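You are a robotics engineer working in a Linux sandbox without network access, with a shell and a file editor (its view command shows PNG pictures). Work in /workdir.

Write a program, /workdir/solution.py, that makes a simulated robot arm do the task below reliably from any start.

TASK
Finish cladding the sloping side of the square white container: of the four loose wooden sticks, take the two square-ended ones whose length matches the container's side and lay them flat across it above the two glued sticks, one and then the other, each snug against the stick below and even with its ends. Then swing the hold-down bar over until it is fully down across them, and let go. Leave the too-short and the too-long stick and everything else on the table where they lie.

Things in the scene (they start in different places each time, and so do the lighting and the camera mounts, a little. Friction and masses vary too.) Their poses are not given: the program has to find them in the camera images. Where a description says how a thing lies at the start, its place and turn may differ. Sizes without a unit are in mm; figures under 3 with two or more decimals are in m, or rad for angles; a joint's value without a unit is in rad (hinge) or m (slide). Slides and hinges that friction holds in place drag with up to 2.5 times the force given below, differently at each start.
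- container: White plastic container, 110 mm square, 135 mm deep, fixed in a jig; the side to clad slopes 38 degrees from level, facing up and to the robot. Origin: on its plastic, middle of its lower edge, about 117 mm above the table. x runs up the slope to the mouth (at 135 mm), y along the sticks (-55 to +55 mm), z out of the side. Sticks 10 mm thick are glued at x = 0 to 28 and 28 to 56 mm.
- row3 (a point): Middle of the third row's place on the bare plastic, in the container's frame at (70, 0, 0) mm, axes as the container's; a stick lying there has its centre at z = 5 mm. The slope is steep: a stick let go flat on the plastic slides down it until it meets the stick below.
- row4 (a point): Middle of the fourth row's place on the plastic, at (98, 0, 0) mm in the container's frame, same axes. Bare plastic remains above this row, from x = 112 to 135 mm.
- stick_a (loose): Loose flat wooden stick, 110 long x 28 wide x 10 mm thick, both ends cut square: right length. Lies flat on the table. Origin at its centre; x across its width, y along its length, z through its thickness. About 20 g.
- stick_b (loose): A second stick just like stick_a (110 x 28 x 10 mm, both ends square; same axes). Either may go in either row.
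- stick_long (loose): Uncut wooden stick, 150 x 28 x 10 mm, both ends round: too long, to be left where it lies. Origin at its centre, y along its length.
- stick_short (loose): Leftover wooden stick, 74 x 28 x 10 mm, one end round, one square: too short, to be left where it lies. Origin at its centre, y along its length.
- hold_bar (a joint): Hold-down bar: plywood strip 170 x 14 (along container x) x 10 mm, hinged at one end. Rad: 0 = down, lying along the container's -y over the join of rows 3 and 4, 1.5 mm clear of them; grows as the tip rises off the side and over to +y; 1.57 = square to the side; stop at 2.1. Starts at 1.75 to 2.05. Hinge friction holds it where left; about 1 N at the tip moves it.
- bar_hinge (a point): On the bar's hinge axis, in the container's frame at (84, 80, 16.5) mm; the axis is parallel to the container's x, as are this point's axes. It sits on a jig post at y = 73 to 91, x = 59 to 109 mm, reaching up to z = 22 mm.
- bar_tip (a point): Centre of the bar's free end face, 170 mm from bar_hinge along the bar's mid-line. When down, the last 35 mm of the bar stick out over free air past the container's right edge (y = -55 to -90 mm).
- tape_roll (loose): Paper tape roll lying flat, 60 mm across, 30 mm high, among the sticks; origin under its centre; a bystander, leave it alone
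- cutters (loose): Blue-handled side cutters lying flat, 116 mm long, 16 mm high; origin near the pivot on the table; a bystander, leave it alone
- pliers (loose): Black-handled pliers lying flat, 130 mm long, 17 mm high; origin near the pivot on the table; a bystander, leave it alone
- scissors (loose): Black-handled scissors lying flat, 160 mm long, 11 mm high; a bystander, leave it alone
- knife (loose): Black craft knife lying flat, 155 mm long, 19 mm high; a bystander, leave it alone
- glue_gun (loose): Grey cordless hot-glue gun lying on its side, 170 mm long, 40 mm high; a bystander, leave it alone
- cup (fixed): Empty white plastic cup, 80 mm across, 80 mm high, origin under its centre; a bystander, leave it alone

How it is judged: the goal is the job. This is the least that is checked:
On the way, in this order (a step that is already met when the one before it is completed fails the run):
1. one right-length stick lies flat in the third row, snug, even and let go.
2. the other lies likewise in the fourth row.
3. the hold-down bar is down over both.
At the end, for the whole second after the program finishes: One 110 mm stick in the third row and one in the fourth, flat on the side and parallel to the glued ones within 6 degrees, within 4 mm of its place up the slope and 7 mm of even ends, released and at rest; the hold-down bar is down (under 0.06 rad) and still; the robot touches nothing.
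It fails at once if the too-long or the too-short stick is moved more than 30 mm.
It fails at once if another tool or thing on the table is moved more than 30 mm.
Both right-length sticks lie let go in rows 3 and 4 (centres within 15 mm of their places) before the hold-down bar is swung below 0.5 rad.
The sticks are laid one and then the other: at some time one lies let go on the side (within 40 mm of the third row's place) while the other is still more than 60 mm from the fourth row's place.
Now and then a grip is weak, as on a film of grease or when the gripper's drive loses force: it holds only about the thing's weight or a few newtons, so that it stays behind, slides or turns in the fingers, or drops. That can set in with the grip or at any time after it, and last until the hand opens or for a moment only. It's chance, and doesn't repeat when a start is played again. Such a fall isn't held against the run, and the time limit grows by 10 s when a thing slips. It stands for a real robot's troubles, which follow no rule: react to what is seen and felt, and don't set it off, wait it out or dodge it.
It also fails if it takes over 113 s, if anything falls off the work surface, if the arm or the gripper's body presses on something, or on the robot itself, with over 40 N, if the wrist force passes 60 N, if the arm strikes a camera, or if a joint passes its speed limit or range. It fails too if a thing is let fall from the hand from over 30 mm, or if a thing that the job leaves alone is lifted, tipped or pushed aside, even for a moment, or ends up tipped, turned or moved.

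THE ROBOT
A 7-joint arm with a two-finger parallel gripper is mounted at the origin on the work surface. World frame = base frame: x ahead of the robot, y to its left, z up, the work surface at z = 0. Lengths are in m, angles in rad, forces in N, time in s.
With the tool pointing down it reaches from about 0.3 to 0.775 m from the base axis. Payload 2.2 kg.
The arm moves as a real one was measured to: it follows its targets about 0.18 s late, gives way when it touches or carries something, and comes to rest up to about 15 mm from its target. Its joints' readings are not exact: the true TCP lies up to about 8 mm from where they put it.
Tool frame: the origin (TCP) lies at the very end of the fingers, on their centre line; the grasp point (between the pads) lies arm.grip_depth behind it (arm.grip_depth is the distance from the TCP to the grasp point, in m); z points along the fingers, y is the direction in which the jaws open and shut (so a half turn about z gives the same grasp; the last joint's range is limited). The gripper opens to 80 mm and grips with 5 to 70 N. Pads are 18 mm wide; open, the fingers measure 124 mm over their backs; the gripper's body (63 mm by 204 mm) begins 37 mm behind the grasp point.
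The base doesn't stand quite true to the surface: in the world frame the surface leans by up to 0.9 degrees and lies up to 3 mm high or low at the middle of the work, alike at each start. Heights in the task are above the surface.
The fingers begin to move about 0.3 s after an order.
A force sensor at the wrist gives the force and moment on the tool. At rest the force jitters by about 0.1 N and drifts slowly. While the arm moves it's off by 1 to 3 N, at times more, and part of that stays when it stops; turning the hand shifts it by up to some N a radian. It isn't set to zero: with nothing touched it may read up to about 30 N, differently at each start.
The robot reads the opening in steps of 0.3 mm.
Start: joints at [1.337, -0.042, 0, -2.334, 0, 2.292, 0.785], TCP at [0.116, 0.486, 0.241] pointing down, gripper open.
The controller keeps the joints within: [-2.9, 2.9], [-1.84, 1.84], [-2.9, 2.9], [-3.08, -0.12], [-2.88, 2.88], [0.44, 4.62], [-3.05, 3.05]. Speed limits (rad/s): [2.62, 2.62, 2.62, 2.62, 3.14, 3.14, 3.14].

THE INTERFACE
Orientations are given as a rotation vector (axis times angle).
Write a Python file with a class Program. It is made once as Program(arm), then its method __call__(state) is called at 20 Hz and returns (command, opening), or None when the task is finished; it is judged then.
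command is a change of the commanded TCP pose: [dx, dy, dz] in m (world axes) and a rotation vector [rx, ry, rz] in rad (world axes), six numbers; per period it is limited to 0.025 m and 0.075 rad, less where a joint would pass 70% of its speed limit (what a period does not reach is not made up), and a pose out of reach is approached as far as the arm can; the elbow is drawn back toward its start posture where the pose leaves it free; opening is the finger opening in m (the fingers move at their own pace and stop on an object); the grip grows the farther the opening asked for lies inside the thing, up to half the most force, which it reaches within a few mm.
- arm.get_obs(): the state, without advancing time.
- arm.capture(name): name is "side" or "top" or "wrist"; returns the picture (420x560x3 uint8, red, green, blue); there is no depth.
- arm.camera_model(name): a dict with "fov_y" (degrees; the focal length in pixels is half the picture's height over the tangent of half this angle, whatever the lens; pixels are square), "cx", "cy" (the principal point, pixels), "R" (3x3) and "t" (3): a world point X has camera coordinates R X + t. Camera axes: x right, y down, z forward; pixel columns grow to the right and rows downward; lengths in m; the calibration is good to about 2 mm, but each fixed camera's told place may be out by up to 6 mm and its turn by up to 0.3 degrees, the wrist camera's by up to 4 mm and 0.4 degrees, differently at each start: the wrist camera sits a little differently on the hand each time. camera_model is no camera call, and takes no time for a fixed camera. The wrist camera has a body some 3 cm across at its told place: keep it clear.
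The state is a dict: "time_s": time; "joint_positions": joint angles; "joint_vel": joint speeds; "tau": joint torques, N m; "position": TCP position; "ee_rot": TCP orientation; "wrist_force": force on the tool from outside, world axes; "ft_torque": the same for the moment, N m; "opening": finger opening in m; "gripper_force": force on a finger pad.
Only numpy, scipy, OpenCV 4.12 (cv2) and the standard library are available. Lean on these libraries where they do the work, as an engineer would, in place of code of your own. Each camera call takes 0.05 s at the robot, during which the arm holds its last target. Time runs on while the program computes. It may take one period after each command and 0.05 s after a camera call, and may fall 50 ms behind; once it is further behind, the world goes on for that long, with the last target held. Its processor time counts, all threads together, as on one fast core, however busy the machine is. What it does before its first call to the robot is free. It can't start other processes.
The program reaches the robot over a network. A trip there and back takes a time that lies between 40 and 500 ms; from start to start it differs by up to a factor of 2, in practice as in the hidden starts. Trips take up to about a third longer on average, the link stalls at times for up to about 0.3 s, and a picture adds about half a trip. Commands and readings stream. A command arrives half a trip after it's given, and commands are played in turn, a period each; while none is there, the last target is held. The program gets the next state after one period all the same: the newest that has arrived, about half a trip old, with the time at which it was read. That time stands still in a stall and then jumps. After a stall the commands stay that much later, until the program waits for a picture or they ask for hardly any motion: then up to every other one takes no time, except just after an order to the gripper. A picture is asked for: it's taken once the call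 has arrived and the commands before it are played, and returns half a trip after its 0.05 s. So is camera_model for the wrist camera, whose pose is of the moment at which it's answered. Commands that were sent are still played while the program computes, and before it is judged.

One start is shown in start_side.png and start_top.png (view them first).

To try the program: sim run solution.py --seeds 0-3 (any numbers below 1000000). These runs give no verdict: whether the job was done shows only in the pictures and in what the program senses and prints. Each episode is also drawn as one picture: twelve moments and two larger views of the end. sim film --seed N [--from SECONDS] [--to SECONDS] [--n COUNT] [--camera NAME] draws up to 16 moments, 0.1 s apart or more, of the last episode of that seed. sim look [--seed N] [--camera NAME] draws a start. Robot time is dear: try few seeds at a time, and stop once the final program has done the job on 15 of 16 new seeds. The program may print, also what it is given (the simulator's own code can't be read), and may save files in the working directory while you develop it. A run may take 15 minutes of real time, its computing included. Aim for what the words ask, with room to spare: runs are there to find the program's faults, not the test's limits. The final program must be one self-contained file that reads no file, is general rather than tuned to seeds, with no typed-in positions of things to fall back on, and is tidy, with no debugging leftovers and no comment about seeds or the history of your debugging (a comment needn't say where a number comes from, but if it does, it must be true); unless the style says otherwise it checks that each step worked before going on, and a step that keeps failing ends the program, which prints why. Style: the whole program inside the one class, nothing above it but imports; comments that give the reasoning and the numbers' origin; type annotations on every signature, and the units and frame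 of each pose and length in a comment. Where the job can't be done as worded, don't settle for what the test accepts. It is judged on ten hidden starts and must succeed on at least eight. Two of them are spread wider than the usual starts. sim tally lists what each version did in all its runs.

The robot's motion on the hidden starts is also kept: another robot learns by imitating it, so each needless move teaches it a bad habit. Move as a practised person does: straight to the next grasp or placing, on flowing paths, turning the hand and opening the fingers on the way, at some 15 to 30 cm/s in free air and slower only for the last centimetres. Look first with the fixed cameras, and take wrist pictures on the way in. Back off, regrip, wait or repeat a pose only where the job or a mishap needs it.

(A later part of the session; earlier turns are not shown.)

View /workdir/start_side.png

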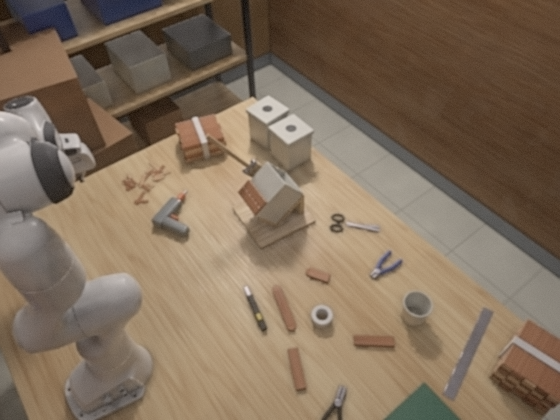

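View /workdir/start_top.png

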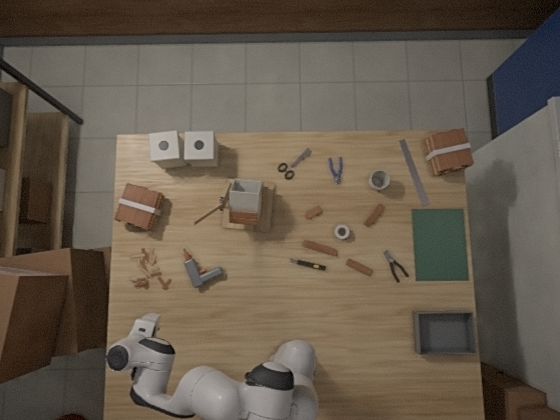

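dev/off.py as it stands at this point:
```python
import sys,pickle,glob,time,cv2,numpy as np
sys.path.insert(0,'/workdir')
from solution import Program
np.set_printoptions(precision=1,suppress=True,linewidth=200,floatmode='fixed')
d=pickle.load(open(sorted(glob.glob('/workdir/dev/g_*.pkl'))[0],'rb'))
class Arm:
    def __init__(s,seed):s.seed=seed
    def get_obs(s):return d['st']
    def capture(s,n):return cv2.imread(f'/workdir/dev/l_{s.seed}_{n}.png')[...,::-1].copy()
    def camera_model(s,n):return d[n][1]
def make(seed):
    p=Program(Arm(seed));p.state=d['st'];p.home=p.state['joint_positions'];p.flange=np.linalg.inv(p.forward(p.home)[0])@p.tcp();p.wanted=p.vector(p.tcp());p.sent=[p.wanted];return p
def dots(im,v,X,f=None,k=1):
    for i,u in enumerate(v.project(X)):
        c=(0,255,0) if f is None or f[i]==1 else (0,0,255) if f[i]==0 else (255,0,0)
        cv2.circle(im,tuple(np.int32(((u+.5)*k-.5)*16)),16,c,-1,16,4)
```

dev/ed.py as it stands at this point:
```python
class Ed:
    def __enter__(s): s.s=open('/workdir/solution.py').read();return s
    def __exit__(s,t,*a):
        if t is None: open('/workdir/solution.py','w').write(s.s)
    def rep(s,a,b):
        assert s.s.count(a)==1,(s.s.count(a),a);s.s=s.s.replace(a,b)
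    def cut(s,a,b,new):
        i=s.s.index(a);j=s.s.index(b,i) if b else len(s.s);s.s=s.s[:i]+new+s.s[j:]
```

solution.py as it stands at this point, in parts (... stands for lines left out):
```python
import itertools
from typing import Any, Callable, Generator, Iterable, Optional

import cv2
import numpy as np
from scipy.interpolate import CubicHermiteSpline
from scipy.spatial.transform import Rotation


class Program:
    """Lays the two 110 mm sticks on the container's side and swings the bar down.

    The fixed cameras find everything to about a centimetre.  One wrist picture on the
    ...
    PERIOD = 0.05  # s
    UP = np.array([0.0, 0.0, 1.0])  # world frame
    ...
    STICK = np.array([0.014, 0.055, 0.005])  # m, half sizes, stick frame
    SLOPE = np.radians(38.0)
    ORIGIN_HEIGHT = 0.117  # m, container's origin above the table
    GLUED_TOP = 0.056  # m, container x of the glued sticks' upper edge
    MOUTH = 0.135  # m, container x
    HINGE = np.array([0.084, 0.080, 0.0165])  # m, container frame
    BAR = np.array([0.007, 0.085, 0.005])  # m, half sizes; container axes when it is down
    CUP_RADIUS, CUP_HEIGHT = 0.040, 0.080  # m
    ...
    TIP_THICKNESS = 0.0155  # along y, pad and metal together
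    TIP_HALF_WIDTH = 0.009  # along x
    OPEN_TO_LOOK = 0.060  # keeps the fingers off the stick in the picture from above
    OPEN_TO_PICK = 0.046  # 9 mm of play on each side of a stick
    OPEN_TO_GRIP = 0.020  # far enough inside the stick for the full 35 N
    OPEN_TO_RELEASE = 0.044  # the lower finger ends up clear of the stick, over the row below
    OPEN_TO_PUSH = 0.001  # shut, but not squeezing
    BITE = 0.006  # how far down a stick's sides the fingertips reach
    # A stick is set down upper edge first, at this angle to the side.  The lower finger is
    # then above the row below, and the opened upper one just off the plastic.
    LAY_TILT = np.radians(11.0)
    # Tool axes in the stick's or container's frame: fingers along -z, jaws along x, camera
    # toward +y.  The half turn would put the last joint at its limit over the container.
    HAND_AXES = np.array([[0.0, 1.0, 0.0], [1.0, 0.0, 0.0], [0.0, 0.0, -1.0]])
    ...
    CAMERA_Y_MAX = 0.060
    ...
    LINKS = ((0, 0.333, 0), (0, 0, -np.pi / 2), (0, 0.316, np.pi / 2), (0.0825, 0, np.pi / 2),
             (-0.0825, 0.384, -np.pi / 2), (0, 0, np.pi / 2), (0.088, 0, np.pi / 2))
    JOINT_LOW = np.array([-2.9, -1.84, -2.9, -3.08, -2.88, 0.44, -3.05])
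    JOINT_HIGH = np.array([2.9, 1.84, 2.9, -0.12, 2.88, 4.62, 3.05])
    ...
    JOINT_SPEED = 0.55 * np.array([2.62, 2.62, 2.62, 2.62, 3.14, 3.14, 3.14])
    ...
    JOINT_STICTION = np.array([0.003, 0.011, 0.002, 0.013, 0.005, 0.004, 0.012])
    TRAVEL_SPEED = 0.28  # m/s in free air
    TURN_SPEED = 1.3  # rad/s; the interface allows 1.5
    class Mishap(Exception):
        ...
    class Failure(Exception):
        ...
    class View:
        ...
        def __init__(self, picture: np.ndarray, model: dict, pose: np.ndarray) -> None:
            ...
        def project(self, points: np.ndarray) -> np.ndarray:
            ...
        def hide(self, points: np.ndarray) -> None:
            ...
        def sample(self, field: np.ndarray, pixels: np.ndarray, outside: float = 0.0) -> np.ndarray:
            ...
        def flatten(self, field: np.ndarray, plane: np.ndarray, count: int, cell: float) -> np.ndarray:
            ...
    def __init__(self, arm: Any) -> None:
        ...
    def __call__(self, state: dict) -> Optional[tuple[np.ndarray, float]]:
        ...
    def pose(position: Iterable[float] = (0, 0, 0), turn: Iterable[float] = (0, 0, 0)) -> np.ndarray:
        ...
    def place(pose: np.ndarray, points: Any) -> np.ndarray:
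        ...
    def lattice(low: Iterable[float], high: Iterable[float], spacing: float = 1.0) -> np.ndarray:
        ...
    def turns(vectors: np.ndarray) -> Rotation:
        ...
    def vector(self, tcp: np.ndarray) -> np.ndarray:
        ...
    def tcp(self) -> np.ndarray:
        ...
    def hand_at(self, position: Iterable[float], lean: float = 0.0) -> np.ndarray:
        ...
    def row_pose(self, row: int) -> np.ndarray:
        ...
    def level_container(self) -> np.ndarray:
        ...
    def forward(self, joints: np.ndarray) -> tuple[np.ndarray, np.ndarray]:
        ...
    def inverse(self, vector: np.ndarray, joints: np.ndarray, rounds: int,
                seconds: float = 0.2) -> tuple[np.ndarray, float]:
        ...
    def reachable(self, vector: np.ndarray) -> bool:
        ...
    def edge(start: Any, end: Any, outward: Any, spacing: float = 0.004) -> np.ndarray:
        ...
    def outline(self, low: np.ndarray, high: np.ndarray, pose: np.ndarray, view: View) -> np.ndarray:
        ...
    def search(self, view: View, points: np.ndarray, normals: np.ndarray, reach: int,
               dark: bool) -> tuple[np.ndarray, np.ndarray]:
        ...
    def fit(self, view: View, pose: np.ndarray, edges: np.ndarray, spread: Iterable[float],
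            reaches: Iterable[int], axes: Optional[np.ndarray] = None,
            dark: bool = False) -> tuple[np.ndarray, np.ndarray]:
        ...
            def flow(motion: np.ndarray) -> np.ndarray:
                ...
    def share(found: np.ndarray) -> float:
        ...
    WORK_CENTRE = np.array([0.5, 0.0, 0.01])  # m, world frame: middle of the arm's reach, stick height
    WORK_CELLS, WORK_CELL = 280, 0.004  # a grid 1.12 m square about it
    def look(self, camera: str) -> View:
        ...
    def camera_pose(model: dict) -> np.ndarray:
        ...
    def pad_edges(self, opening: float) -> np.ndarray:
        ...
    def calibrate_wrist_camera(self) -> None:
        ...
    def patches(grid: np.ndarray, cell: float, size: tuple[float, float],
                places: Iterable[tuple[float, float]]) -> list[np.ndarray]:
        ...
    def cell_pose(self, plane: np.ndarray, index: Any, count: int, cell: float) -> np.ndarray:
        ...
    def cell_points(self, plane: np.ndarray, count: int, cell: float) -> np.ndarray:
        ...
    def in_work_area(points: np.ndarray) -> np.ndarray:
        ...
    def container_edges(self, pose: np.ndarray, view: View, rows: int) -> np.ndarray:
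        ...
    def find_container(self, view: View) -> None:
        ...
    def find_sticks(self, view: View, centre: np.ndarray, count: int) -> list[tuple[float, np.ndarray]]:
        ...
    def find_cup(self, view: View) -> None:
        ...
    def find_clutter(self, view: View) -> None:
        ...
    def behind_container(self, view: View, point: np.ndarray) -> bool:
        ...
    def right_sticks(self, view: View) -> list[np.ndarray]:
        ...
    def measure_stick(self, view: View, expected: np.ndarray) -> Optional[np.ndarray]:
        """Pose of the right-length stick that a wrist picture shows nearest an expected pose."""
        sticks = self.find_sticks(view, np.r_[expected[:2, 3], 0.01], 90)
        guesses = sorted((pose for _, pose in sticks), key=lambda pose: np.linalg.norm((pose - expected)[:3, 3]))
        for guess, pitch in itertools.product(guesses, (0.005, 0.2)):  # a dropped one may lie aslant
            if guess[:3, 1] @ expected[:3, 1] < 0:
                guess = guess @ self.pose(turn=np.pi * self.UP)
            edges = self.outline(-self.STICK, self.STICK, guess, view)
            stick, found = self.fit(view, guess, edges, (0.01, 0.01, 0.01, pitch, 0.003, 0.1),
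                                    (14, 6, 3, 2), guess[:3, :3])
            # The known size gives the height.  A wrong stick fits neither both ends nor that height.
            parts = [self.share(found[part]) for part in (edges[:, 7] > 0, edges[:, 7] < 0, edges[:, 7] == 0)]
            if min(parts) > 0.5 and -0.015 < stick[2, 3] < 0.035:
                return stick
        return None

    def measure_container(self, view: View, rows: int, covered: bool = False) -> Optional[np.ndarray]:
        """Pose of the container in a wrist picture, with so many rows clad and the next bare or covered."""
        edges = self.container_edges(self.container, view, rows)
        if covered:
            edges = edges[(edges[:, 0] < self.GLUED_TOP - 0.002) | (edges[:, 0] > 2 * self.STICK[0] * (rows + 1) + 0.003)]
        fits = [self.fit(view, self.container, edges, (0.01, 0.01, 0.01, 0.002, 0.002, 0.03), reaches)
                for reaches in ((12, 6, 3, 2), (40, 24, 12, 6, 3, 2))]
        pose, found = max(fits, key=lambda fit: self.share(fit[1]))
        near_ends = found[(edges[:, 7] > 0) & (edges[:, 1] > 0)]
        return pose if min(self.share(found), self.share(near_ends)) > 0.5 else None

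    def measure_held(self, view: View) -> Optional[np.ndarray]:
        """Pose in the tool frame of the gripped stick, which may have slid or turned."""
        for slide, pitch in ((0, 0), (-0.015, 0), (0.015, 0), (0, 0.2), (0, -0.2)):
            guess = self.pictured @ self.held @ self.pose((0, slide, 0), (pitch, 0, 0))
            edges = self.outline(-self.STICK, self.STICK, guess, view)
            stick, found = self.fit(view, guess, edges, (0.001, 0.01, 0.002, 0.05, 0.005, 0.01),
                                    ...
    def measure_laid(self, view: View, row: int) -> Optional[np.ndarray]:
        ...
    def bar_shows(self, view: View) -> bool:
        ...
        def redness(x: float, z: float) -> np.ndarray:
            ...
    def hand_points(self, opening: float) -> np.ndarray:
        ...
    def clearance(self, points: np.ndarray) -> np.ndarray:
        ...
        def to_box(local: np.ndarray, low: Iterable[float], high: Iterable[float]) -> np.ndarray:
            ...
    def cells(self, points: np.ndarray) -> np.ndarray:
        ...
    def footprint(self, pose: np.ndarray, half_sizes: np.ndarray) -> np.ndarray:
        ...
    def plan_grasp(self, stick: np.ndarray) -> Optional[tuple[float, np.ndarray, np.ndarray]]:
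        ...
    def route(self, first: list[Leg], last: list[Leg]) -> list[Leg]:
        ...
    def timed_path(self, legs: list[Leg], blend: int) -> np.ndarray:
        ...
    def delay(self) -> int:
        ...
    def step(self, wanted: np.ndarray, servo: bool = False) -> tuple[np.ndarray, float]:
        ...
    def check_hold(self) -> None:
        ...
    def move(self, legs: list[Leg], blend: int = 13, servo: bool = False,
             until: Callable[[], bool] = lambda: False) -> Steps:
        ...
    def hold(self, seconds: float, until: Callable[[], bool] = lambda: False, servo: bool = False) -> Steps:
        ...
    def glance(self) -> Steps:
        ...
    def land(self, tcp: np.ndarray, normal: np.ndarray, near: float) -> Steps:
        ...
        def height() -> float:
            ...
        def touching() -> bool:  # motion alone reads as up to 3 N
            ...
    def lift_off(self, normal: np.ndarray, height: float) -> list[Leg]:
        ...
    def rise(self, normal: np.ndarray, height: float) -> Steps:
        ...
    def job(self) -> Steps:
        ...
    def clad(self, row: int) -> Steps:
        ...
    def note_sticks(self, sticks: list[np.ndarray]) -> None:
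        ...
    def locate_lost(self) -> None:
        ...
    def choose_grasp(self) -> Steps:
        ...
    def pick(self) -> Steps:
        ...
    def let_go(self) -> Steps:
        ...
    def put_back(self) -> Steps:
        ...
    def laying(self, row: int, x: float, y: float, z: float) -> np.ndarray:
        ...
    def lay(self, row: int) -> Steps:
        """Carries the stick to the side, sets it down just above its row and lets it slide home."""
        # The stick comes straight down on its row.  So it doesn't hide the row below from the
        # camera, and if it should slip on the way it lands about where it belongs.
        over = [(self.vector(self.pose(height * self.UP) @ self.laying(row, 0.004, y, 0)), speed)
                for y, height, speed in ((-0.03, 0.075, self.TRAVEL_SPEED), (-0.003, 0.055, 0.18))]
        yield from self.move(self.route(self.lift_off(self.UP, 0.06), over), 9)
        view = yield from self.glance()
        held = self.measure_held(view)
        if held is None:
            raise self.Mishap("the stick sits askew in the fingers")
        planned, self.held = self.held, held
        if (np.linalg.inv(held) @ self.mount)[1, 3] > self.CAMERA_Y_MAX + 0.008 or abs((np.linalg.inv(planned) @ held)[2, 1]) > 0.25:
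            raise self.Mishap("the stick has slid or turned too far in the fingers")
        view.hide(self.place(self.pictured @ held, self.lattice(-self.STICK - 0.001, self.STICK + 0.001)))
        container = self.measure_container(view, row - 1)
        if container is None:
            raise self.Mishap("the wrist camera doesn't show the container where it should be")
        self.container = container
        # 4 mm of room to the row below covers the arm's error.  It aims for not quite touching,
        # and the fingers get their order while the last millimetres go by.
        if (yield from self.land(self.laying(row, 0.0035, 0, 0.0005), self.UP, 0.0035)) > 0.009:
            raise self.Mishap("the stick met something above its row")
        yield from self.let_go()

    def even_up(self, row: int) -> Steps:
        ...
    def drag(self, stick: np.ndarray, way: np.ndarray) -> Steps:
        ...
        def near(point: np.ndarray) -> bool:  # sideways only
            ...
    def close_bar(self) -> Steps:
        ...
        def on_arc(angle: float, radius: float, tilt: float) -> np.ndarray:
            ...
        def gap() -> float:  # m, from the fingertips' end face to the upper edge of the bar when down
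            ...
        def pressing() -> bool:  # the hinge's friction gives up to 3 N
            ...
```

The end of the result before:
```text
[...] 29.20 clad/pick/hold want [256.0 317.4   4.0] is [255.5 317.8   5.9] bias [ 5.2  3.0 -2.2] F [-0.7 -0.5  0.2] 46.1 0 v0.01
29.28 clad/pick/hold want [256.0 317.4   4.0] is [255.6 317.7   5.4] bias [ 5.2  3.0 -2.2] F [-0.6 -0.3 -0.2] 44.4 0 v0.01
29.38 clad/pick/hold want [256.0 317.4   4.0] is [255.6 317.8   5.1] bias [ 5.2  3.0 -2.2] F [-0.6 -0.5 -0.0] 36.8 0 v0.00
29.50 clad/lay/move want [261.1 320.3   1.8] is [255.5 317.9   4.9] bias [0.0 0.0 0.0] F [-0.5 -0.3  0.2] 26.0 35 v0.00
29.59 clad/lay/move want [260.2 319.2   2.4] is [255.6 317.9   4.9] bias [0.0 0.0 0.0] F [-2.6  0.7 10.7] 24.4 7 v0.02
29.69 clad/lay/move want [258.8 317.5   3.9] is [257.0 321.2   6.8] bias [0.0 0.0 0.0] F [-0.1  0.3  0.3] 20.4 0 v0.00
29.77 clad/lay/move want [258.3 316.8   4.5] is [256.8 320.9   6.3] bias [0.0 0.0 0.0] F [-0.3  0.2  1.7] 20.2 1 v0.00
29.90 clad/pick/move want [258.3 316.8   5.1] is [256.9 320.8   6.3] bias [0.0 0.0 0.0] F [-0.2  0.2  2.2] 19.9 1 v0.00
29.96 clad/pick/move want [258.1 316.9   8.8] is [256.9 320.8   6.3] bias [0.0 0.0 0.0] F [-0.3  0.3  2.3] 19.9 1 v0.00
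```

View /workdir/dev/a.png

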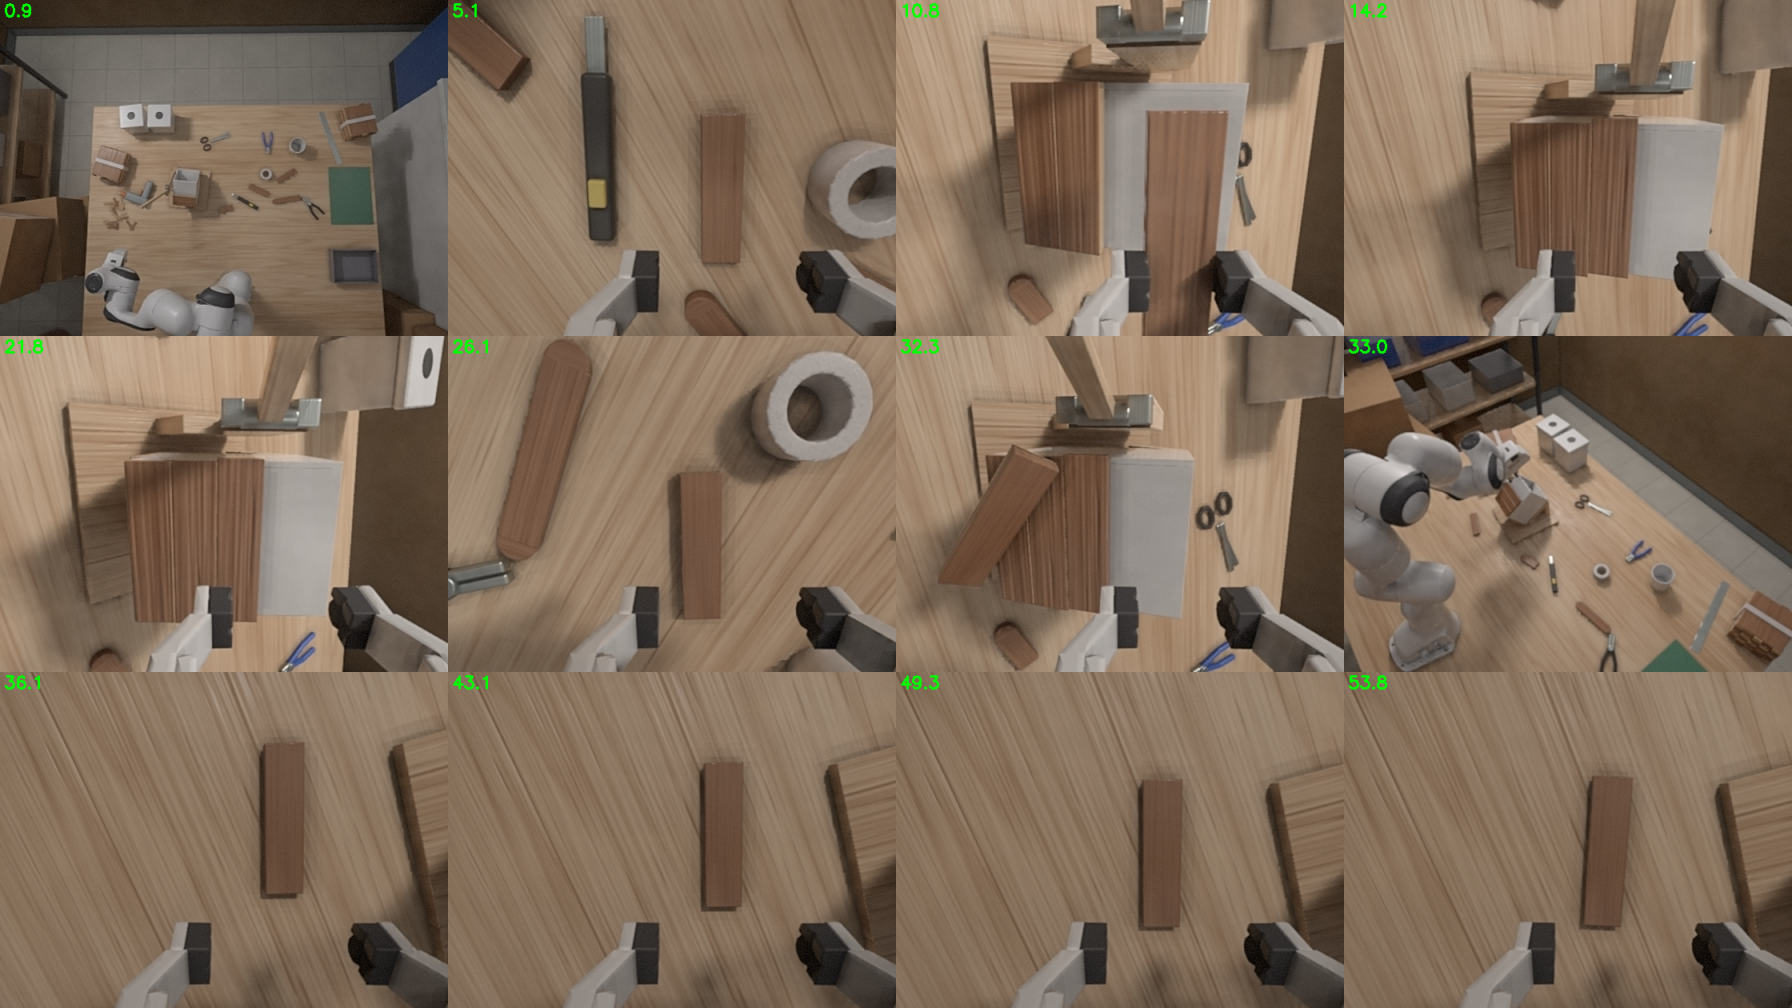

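```bash
cd /workdir/dev && cat > t_z.py <<'E'
from off import *
p=make(0);log,pics=pickle.load(open(f'logs/{sys.argv[1]}.pkl','rb'));ims=[]
for t in sys.argv[2:]:
    c=min([c for c in pics if c['cam']=='wrist'],key=lambda c:abs(c['state']['time_s']-float(t)))
    v=p.View(c['img'],d['wrist'][1],c['pictured']@c['mount']);v.hidden=c['hidden']
    T=p.measure_stick(v,c['pictured']@np.linalg.inv(p.hand_at((0,-.02,.08),.2)))
    b=[l for l in log if l['time_s']<c['state']['time_s']-.01][-1]
    print(t,T[:3,3]*1e3,'pic',c['pictured'][:3,3]*1e3,'before %.2f'%b['time_s'],b['position']*1e3,'after %.2f'%c['state']['time_s'],c['state']['position']*1e3,'dist',np.linalg.norm(v.eye-T[:3,3])*1e3,c['mount'][:3,3]*1e3)
    u=v.project(T[:3,3]).astype(int);im=cv2.resize(c['img'][...,::-1],None,fx=4,fy=4,interpolation=cv2.INTER_CUBIC);E=p.outline(-p.STICK,p.STICK,T,v);dots(im,v,p.place(T,E[:,:3]),None,4)
    im=cv2.copyMakeBorder(im,500,500,500,500,0);ims.append(im[u[1]*4+20:u[1]*4+980,u[0]*4+320:u[0]*4+680])
cv2.imwrite('a.png',np.hstack(ims))
E
python t_z.py 1799223228140 5.1 36.1 43.1 49.3 53.8; python -c "
from off import *
print(d['wrist'][1])"
```

View /workdir/dev/a.png

```text
5.1 [ 486.1 -143.6    6.1] pic [ 475.7 -141.1   84.1] before 4.67 [ 473.9 -142.2  103.5] after 5.09 [ 476.8 -140.5   82.8] dist 195.07837691067448 [ 81.2 -26.7 -91.9]
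36.1 [311.2 318.1   9.8] pic [277.0 285.1  90.4] before 35.69 [276.0 283.1  98.1] after 36.08 [277.7 285.5  89.3] dist 196.3491692418616 [ 81.2 -26.7 -91.9]
43.1 [313.0 319.5  10.8] pic [287.7 295.6  97.7] before 42.54 [295.3 298.0 112.5] after 43.08 [288.0 295.3  94.4] dist 202.4841764641783 [ 81.2 -26.7 -91.9]
49.3 [311.7 318.5   5.8] pic [299.0 303.4  87.4] before 48.82 [302.9 295.8  76.7] after 49.27 [297.7 303.0  88.8] dist 197.6053672166672 [ 81.2 -26.7 -91.9]
53.8 [312.0 321.7   6.9] pic [299.8 303.6  84.8] before 53.35 [310.6 301.0  59.1] after 53.83 [297.3 301.2  85.3] dist 193.5633395362531 [ 81.2 -26.7 -91.9]
{'fov_y': 65.1153662517609, 'cx': 274.0437192560448, 'cy': 206.34805088460186, 'R': array([[ 1.0, -0.2, -0.0],
       [-0.2, -0.9,  0.4],
       [-0.1, -0.4, -0.9]]), 't': array([0.0, 0.4, 0.5])}
```

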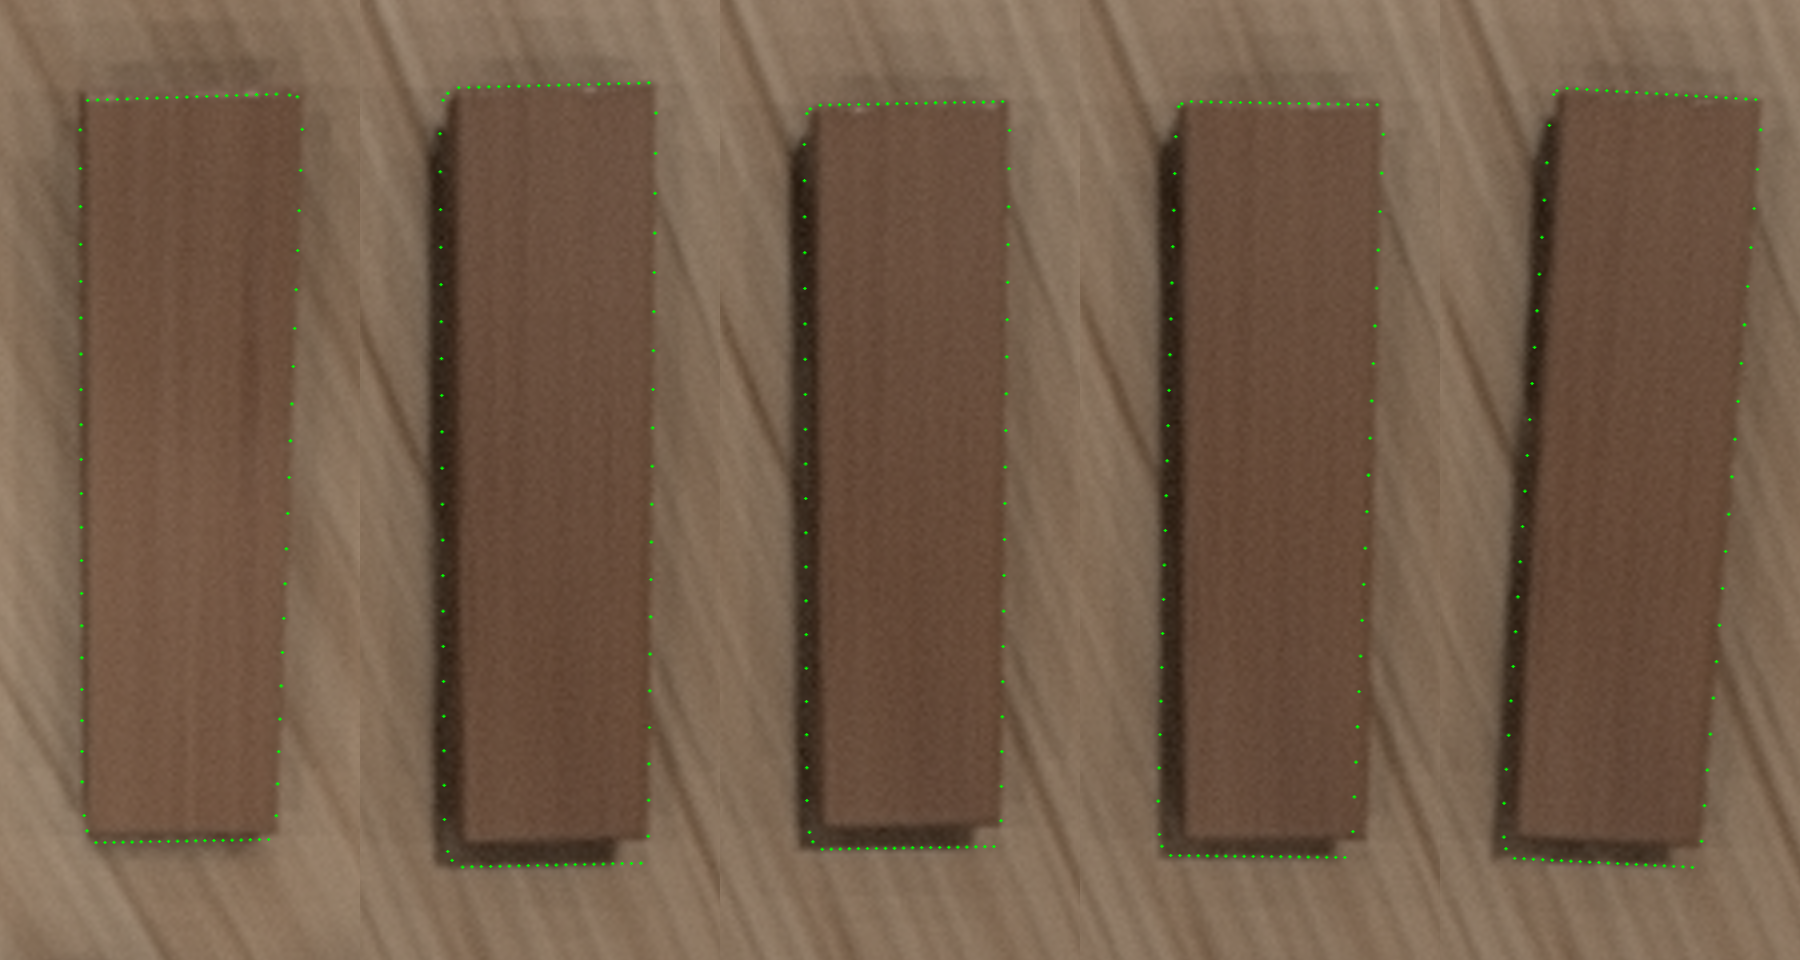

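```bash
cd /workdir && cat > dev/e3.py <<'E'
import sys; sys.path.insert(0,'dev')
from ed import Ed
with Ed() as e:
    e.rep('''            if min(parts) > 0.5 and -0.015 < stick[2, 3] < 0.035:
                return stick
        return None
''','''            if min(parts) > 0.5 and -0.015 < stick[2, 3] < 0.035:
                return self.scale_by_ends(view, stick)
        return None

    def scale_by_ends(self, view: View, stick: np.ndarray) -> np.ndarray:
        """Corrects a stick's pose along the line of sight by the length of its top face.

        A deep shadow is as red as the wood, and 1 mm of it makes the stick seem 2 mm nearer.
        So each end is taken at the first change of colour outward; the grain crosses neither.
        """
        along, ends = np.arange(0.048, 0.059, 0.00025), []
        for side in (-1, 1):
            strip = np.array([[(x, side * y, self.STICK[2]) for y in along] for x in np.linspace(-0.009, 0.009, 13)])
            colour = view.sample(view.rgb, view.project(self.place(stick, strip)), 1.0).mean(0)
            change = np.linalg.norm(np.gradient(colour, axis=0), axis=1) / np.linalg.norm(colour[0])
            peaks, _ = find_peaks(change, height=max(0.012, 0.2 * change.max()))
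            ends.append(side * (along[peaks[0]] if len(peaks) else self.STICK[1]))
        top = self.place(stick, (0, np.mean(ends), self.STICK[2]))
        top = view.eye + (top - view.eye) * 2 * self.STICK[1] / np.ptp(ends)
        return self.pose(top - self.place(stick, (0, 0, self.STICK[2]))) @ stick
''')
    e.rep('from scipy.spatial','from scipy.signal import find_peaks\nfrom scipy.spatial')
E
python dev/e3.py; cd dev; cat > t_z2.py <<'E'
from off import *
p=make(0);S=p.scale_by_ends;ims=[];R=[]
for f in sorted(glob.glob('logs/*'))[5:]:
  log,pics=pickle.load(open(f,'rb'));W=[c for c in pics if c['cam']=='wrist'][1:]
  for k,c in enumerate(W):
    t=c['state']['time_s']
    if not 58<c['state']['opening']*1e3<62: continue
    v=p.View(c['img'],d['wrist'][1],c['pictured']@c['mount']);v.hidden=c['hidden']
    p.scale_by_ends=lambda v,s:s
    T=p.measure_stick(v,c['pictured']@np.linalg.inv(p.hand_at((0,-.02,.08),.1)))
    if T is None: continue
    U=S(v,T);txt=''
    L=[l for l in log if l['time_s']>t]
    g=next((l for l in L if l['gripper_force']>30),None);n=W[k+1] if k+1<len(W) else None
    if n is not None and n['held'] is not None and g is not None:
        p.held=n['held'];p.pictured=n['pictured'];w=p.View(n['img'],d['wrist'][1],n['pictured']@n['mount']);w.hidden=n['hidden'];H=p.measure_held(w)
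        if H is not None:
            G=p.pose(g['position'],g['ee_rot'])@H;txt='held-based z %.1f  old-%.1f new-%.1f  dy old %.1f new %.1f'%(G[2,3]*1e3,(T-G)[2,3]*1e3,(U-G)[2,3]*1e3,(T-G)[:3,3]@T[:3,1]*1e3,(U-G)[:3,3]@T[:3,1]*1e3);R.append([(T-G)[2,3]*1e3,(U-G)[2,3]*1e3,(T-G)[:3,3]@T[:3,1]*1e3,(U-G)[:3,3]@T[:3,1]*1e3])
    print(f[-10:-4],'%.1f z old %.1f new %.1f'%(t,T[2,3]*1e3,U[2,3]*1e3),'lag %.1f'%((c['pictured'][2,3]-c['state']['position'][2])*1e3),txt)
    col=[]
    for side in(1,-1):
        im=v.flatten(c['img'][...,::-1].astype(np.float32),U@p.pose((0,side*.055,.005)),72,.0004)[::-1].astype(np.uint8).copy();im[35:37,:14]=im[35:37,-14:]=(0,255,0);col.append(im)
    ims.append(np.vstack(col))
print(np.mean(R,0),np.std(R,0))
while len(ims)%14:ims.append(ims[0]*0)
cv2.imwrite('a.png',cv2.resize(np.vstack([np.hstack(ims[i:i+14]) for i in range(0,len(ims),14)]),None,fx=1.7,fy=1.7))
E
python t_z2.py
```

View /workdir/dev/a.png

```text
593646 4.4 z old 7.3 new 5.2 lag -0.1 held-based z 2.7  old-4.7 new-2.5  dy old -1.6 new -2.5
593646 15.7 z old 10.6 new 11.0 lag -0.8 held-based z 6.8  old-3.8 new-4.2  dy old -1.6 new -1.7
601164 5.6 z old 8.6 new 5.9 lag 1.1 held-based z 8.2  old-0.4 new--2.3  dy old -1.5 new -2.0
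601164 18.5 z old 7.6 new 5.7 lag 2.4 held-based z 5.7  old-1.9 new--0.1  dy old -1.3 new -1.1
604349 6.2 z old 15.1 new 12.1 lag 2.8 held-based z 10.3  old-4.8 new-1.8  dy old 2.4 new 2.0
604349 25.0 z old 8.8 new 6.7 lag -1.5 held-based z 6.8  old-2.0 new--0.1  dy old -1.3 new -0.7
605477 5.2 z old 4.1 new 2.0 lag 1.2 held-based z 2.4  old-1.7 new--0.4  dy old 1.4 new 0.4
605477 17.0 z old 6.0 new 3.4 lag 0.6 
605477 21.6 z old 5.5 new 3.3 lag -0.2 held-based z 1.3  old-4.2 new-2.0  dy old 1.5 new 0.7
695752 4.6 z old 5.5 new 4.0 lag 1.0 held-based z 3.3  old-2.2 new-0.7  dy old -1.6 new -1.0
695752 21.6 z old 9.0 new 7.9 lag 1.0 held-based z 5.7  old-3.3 new-2.2  dy old -1.0 new -0.3
696603 5.9 z old 10.6 new 13.7 lag 0.5 held-based z 8.6  old-2.0 new-5.1  dy old -1.3 new -1.2
696603 17.7 z old 10.9 new 5.8 lag -0.2 held-based z 6.4  old-4.5 new--0.6  dy old -0.7 new -0.6
712398 6.0 z old 6.4 new 9.6 lag 1.0 held-based z 8.3  old--1.8 new-1.3  dy old -3.2 new -2.4
712398 31.9 z old 11.9 new 10.8 lag 0.0 held-based z 7.9  old-4.0 new-3.0  dy old -2.5 new -1.7
717481 5.0 z old 10.3 new 6.6 lag 2.4 held-based z 5.6  old-4.7 new-1.0  dy old -1.9 new -2.0
717481 25.8 z old 10.8 new 9.8 lag -0.6 
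717481 30.9 z old 12.5 new 11.0 lag 1.6 held-based z 9.2  old-3.3 new-1.9  dy old 1.0 new 0.1
738387 5.8 z old 6.8 new 6.5 lag -1.3 held-based z 6.7  old-0.1 new--0.2  dy old -0.7 new -1.0
738387 19.7 z old 7.1 new 5.6 lag 1.7 held-based z 5.9  old-1.2 new--0.3  dy old 2.2 new 1.2
745035 5.2 z old 7.2 new 2.4 lag -0.1 held-based z 4.6  old-2.6 new--2.2  dy old -0.9 new -1.4
745035 17.3 z old 12.3 new 9.9 lag 0.3 held-based z 9.0  old-3.3 new-0.9  dy old 0.1 new 0.7
769144 4.7 z old 9.9 new 11.0 lag 0.9 held-based z 8.3  old-1.6 new-2.7  dy old -0.3 new 0.5
769144 24.4 z old 14.1 new 14.1 lag -1.6 held-based z 9.1  old-5.0 new-5.0  dy old -0.9 new -1.2
771430 5.8 z old 12.6 new 11.9 lag 1.4 held-based z 9.4  old-3.2 new-2.5  dy old -2.3 new -1.6
771430 26.5 z old 11.9 new 12.5 lag -1.0 held-based z 9.3  old-2.6 new-3.3  dy old -2.4 new -1.9
034768 5.8 z old 10.4 new 10.7 lag 0.4 held-based z 8.0  old-2.4 new-2.8  dy old -2.2 new -2.2
034768 17.2 z old 12.4 new 6.4 lag -0.3 held-based z 7.5  old-4.9 new--1.1  dy old -0.6 new -0.4
036667 5.0 z old 8.1 new 5.8 lag 1.8 held-based z 6.1  old-2.0 new--0.3  dy old -2.8 new -2.8
036667 17.3 z old 10.8 new 9.4 lag 0.0 held-based z 4.2  old-6.6 new-5.2  dy old -0.1 new -1.0
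040585 4.6 z old 5.8 new 4.3 lag 1.0 
040585 9.5 z old 6.2 new 4.3 lag 1.7 held-based z 3.9  old-2.3 new-0.4  dy old -1.7 new -1.3
040585 20.9 z old 8.8 new 9.9 lag -0.1 held-based z 7.3  old-1.5 new-2.6  dy old -1.6 new -0.7
052875 6.0 z old 11.0 new 9.6 lag 1.3 
052875 11.2 z old 11.1 new 10.4 lag 1.2 held-based z 8.5  old-2.6 new-1.8  dy old -3.2 new -2.5
052875 23.7 z old 11.4 new 10.6 lag -0.3 
052875 28.2 z old 11.3 new 10.9 lag 0.4 held-based z 9.6  old-1.6 new-1.3  dy old -1.7 new -0.9
213242 5.5 z old 10.7 new 9.0 lag 0.6 
213242 12.6 z old 10.5 new 7.6 lag -0.6 held-based z 8.9  old-1.6 new--1.3  dy old -0.5 new -0.9
213242 23.8 z old 9.7 new 5.9 lag 0.8 held-based z 7.0  old-2.7 new--1.1  dy old -1.2 new -1.9
217920 5.5 z old 7.0 new 8.6 lag 1.6 held-based z 3.4  old-3.6 new-5.3  dy old -0.2 new 0.9
217920 16.7 z old 16.6 new 9.9 lag -0.2 
217920 25.9 z old 15.4 new 9.2 lag -1.6 
217920 30.4 z old 14.2 new 7.2 lag -2.6 held-based z 9.7  old-4.5 new--2.5  dy old -1.5 new -1.6
220501 5.4 z old 11.1 new 12.6 lag 1.0 held-based z 10.2  old-0.9 new-2.4  dy old -4.1 new -3.2
220501 18.2 z old 9.8 new 5.8 lag 0.5 
220501 26.9 z old 6.2 new 5.4 lag 2.1 
220501 31.3 z old 4.6 new 2.6 lag 0.0 held-based z 0.0  old-4.6 new-2.6  dy old 0.0 new -1.3
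228140 5.1 z old 6.1 new 4.5 lag 1.3 held-based z 5.4  old-0.7 new--0.9  dy old -1.6 new -1.2
228140 26.1 z old 11.3 new 13.6 lag 3.1 
228140 36.1 z old 9.8 new 1.4 lag 1.1 
228140 43.1 z old 10.8 new 2.6 lag 3.3 
228140 49.3 z old 5.7 new -0.8 lag -1.4 
228140 53.8 z old 6.9 new 1.3 lag -0.5 
[ 2.8  1.3 -1.1 -1.0] [1.6 2.1 1.4 1.1]
```

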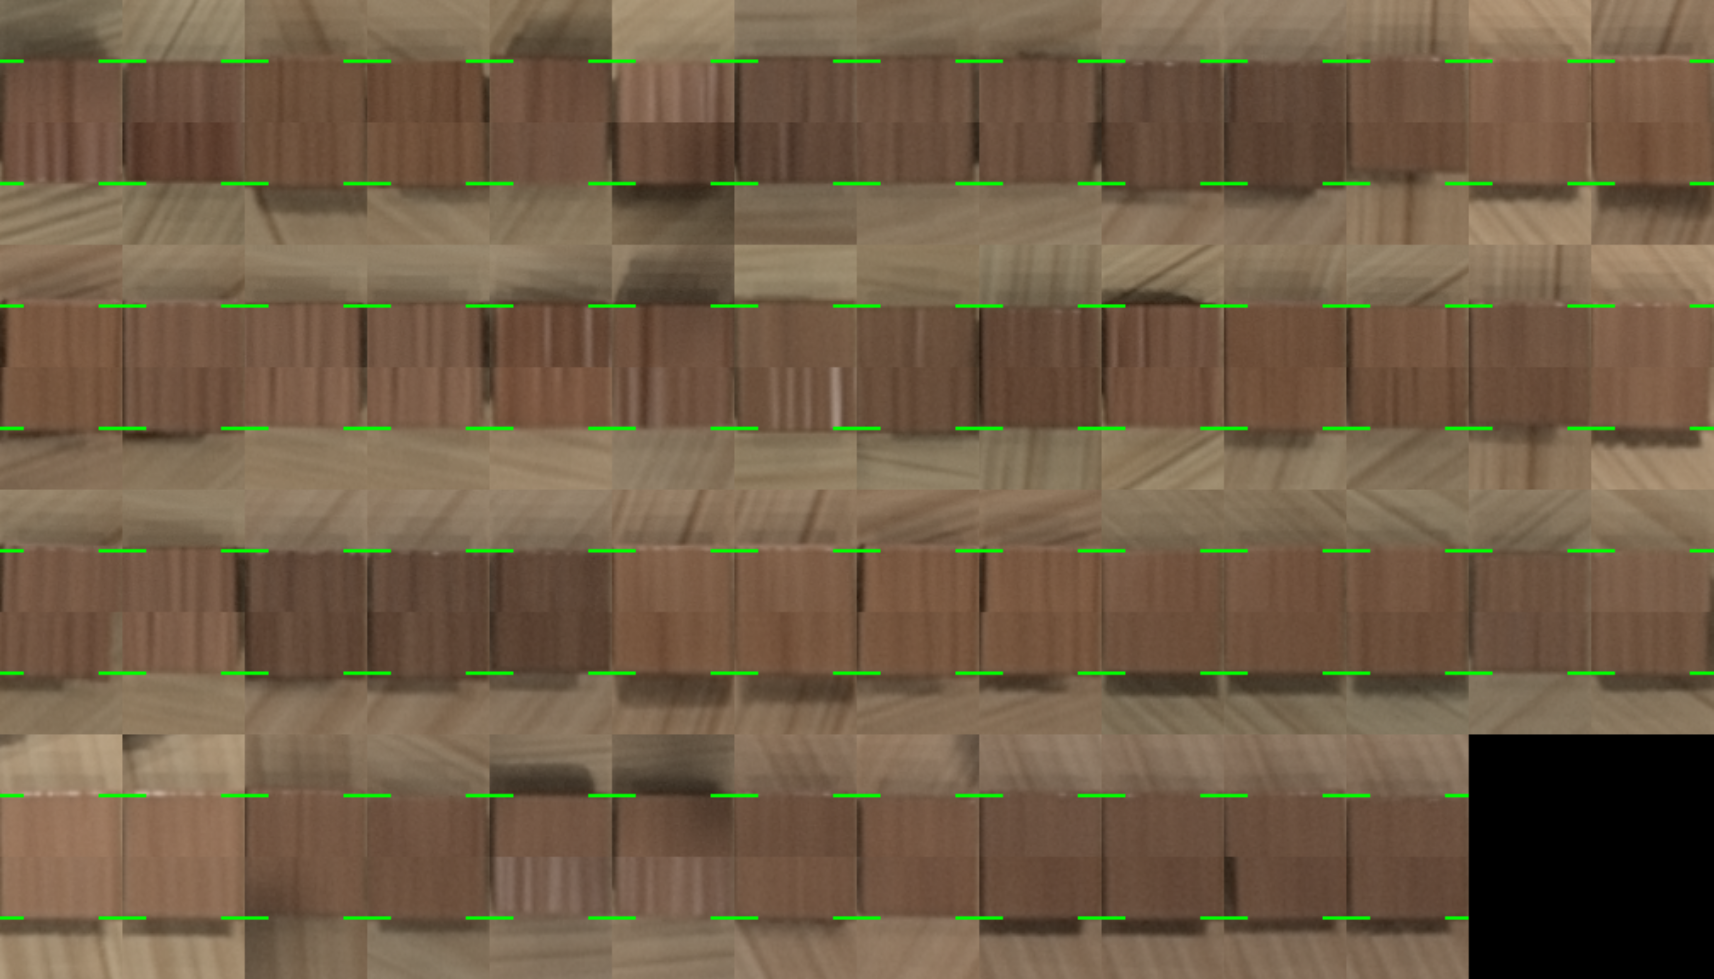

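```bash
cd /workdir && cat > dev/e4.py <<'E'
import sys; sys.path.insert(0,'dev')
from ed import Ed
with Ed() as e:
    e.rep("ends.append(side * (along[peaks[0]] if len(peaks) else self.STICK[1]))","ends.append(side * along[peaks].min(initial=self.STICK[1]))")
E
python dev/e4.py; cd dev; python t_z2.py | tail -8; cd ..; (sed 's/BITE = 0.006/BITE = 0.0095/; s/self.laying(row, 0.0035, 0, 0.0005)/self.laying(row, 0.0035, 0, 0.002)/' solution.py; cat dev/wrap.py) > dev/rundeep.py; sim run dev/rundeep.py --seeds 17-19 | grep -v " cont "
```

```text
220501 31.3 z old 4.6 new 2.6 lag 0.0 held-based z 0.0  old-4.6 new-2.6  dy old 0.0 new -1.3
228140 5.1 z old 6.1 new 3.7 lag 1.3 held-based z 5.4  old-0.7 new--1.7  dy old -1.6 new -1.8
228140 26.1 z old 11.3 new 11.3 lag 3.1 
228140 36.1 z old 9.8 new 1.4 lag 1.1 
228140 43.1 z old 10.8 new 2.6 lag 3.3 
228140 49.3 z old 5.7 new -0.8 lag -1.4 
228140 53.8 z old 6.9 new 0.8 lag -0.5 
[ 2.8  0.7 -1.1 -1.3] [1.6 1.9 1.4 1.3]
seed 17: ran (33.35 s, 0.23 s of it while the program computed)
  peaks (forces smoothed over 0.04 s; joint_speed as a share of its limit): {'wrist_N': 15.17, 'joint_speed': 0.59}
  printed:
    0.7 GRASP at [330.8, -348.4, 5.0, 0.0, -0.0, 67.9] off 0 lean 16 yaw 158 C [521.0, 209.5, 0.0, 0.0, 0.0, -3.9]
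    5.3 stick [341.8, -361.0, 4.9, 0.0, 0.0, 69.2] d [-7.5, -14.9, -0.1, 0.0, -0.0, 1.3]
    7.0 land 1.7s err(tool) [0.5, -0.8, -3.7, -0.3, 0.1, -1.0] h 3.6 F -0.9
    11.5 held [0.0, -0.5, -1.7] change [0.1, 0.8, -1.0, -1.5, 0.0, -0.2]
    12.9 land 1.4s err(tool) [-0.6, 2.7, -2.5, 0.2, 0.0, 0.1] h 3.2 F -0.8
    14.7 LAID 3 [69.1, 0.9, 5.0, 0.0, 0.0, 0.0]
    14.7 GRASP at [459.9, -149.2, 5.0, 0.0, 0.0, -80.9] off 0 lean 16 yaw 9 C [530.5, 207.1, 0.0, 0.0, 0.0, -4.1]
    17.4 stick [460.6, -144.4, 5.1, -0.0, -0.0, -82.4] d [-4.7, 1.5, 0.1, -0.0, -0.0, -1.4]
    19.0 land 1.6s err(tool) [2.1, 1.5, -3.5, 0.2, 0.0, 0.8] h 3.9 F 0.1
    22.8 held [0.0, -0.1, -2.0] change [0.5, -0.9, 0.1, 1.7, -0.0, -0.1]
    24.1 land 1.3s err(tool) [1.8, 1.2, -2.4, 0.6, 0.1, -0.0] h 3.0 F -0.3
    25.8 LAID 4 [97.3, -0.6, 5.0, 0.0, -0.0, -0.1]
    31.9 bar True
    log 1799223380509 trip 0.20
seed 18: ran (30.68 s, 0.27 s of it while the program computed)
  peaks (forces smoothed over 0.04 s; joint_speed as a share of its limit): {'wrist_N': 14.42, 'joint_speed': 0.6}
  printed:
    0.6 GRASP at [526.8, -64.8, 5.0, -0.0, 0.0, 42.1] off -10 lean 8 yaw 132 C [424.2, 179.7, 0.0, 0.0, 0.0, -12.1]
    5.1 stick [531.5, -72.3, 10.7, 0.0, -0.0, 42.5] d [-1.6, -8.7, 5.7, 0.0, -0.0, 0.3]
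    6.6 land 1.5s err(tool) [-0.2, 0.7, -4.0, -0.1, 0.1, -0.8] h 4.0 F 0.3
    10.1 held [0.0, -11.1, -3.1] change [0.5, -0.4, -3.1, -0.5, -0.0, -0.4]
    11.4 land 1.3s err(tool) [-0.2, 4.0, -1.1, 0.3, 0.2, 0.3] h 2.8 F -0.1
    13.0 LAID 3 [69.1, 2.1, 5.0, 0.0, -0.0, -0.4]
    13.0 GRASP at [387.9, -242.2, 5.0, 0.0, 0.0, -52.6] off -10 lean 8 yaw 37 C [426.1, 182.0, 0.0, 0.0, 0.0, -11.9]
    15.8 stick [389.2, -241.3, 2.7, 0.0, 0.0, -53.7] d [0.2, 1.6, -2.3, 0.0, 0.0, -1.1]
    17.2 land 1.4s err(tool) [1.3, 1.1, -3.5, 0.3, -0.4, -0.0] h 3.6 F 3.4
    20.9 held [0.0, -9.7, -0.5] change [0.0, -0.4, 2.6, 1.4, 0.0, 0.6]
    22.3 land 1.4s err(tool) [0.5, 3.4, -1.9, 0.2, 0.3, 0.2] h 3.3 F -0.2
    23.9 LAID 4 [97.0, 1.0, 5.0, 0.0, -0.0, -0.7]
    29.3 bar True
    log 1799223380952 trip 0.16
seed 19: ran (32.02 s, 0.23 s of it while the program computed)
  peaks (forces smoothed over 0.04 s; joint_speed as a share of its limit): {'wrist_N': 14.01, 'joint_speed': 0.55}
  printed:
    0.7 GRASP at [426.4, -10.9, 5.0, -0.0, 0.0, 17.2] off -8 lean 8 yaw 107 C [512.6, 319.2, 0.0, 0.0, 0.0, -11.6]
    4.4 stick [427.3, -16.3, 1.3, 0.1, 0.0, 17.1] d [-0.7, -5.4, -3.7, 0.1, 0.0, -0.1]
    6.0 land 1.6s err(tool) [0.9, 1.9, -4.3, -0.1, 0.2, 0.2] h 4.4 F 8.9
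    9.5 held [0.0, -9.5, 0.6] change [-0.3, 0.1, 2.7, -0.9, 0.0, 0.3]
    10.7 land 1.1s err(tool) [-0.3, 2.4, -2.0, 0.1, -0.1, -0.1] h 2.8 F 0.4
    12.3 LAID 3 [68.7, 2.2, 5.0, -0.0, -0.0, -0.6]
    12.3 GRASP at [588.2, -8.8, 5.0, -0.0, 0.0, 83.7] off -8 lean 8 yaw 174 C [511.4, 320.7, 0.0, 0.0, 0.0, -12.8]
    15.3 stick [589.0, -11.8, 9.2, 0.0, 0.0, 84.8] d [-2.9, -1.1, 4.2, 0.0, 0.0, 1.1]
    17.5 land 2.2s err(tool) [-0.6, -0.4, -3.9, -0.1, 0.1, -0.2] h 3.8 F -0.4
    21.8 held [0.0, -9.1, -3.1] change [-0.0, 1.0, -0.3, -0.1, 0.0, -0.3]
    23.0 land 1.2s err(tool) [0.5, 1.9, -2.8, 0.1, -0.1, -0.0] h 3.4 F 1.0
    24.7 LAID 4 [97.4, 1.1, 5.0, -0.0, 0.0, -0.7]
    30.6 bar True
    log 1799223382482 trip 0.20
seed 17 drawn, picture: /workdir/pics/film_31_17.png
seed 18 drawn, picture: /workdir/pics/film_31_18.png
seed 19 drawn, picture: /workdir/pics/film_31_19.png
3 run
```

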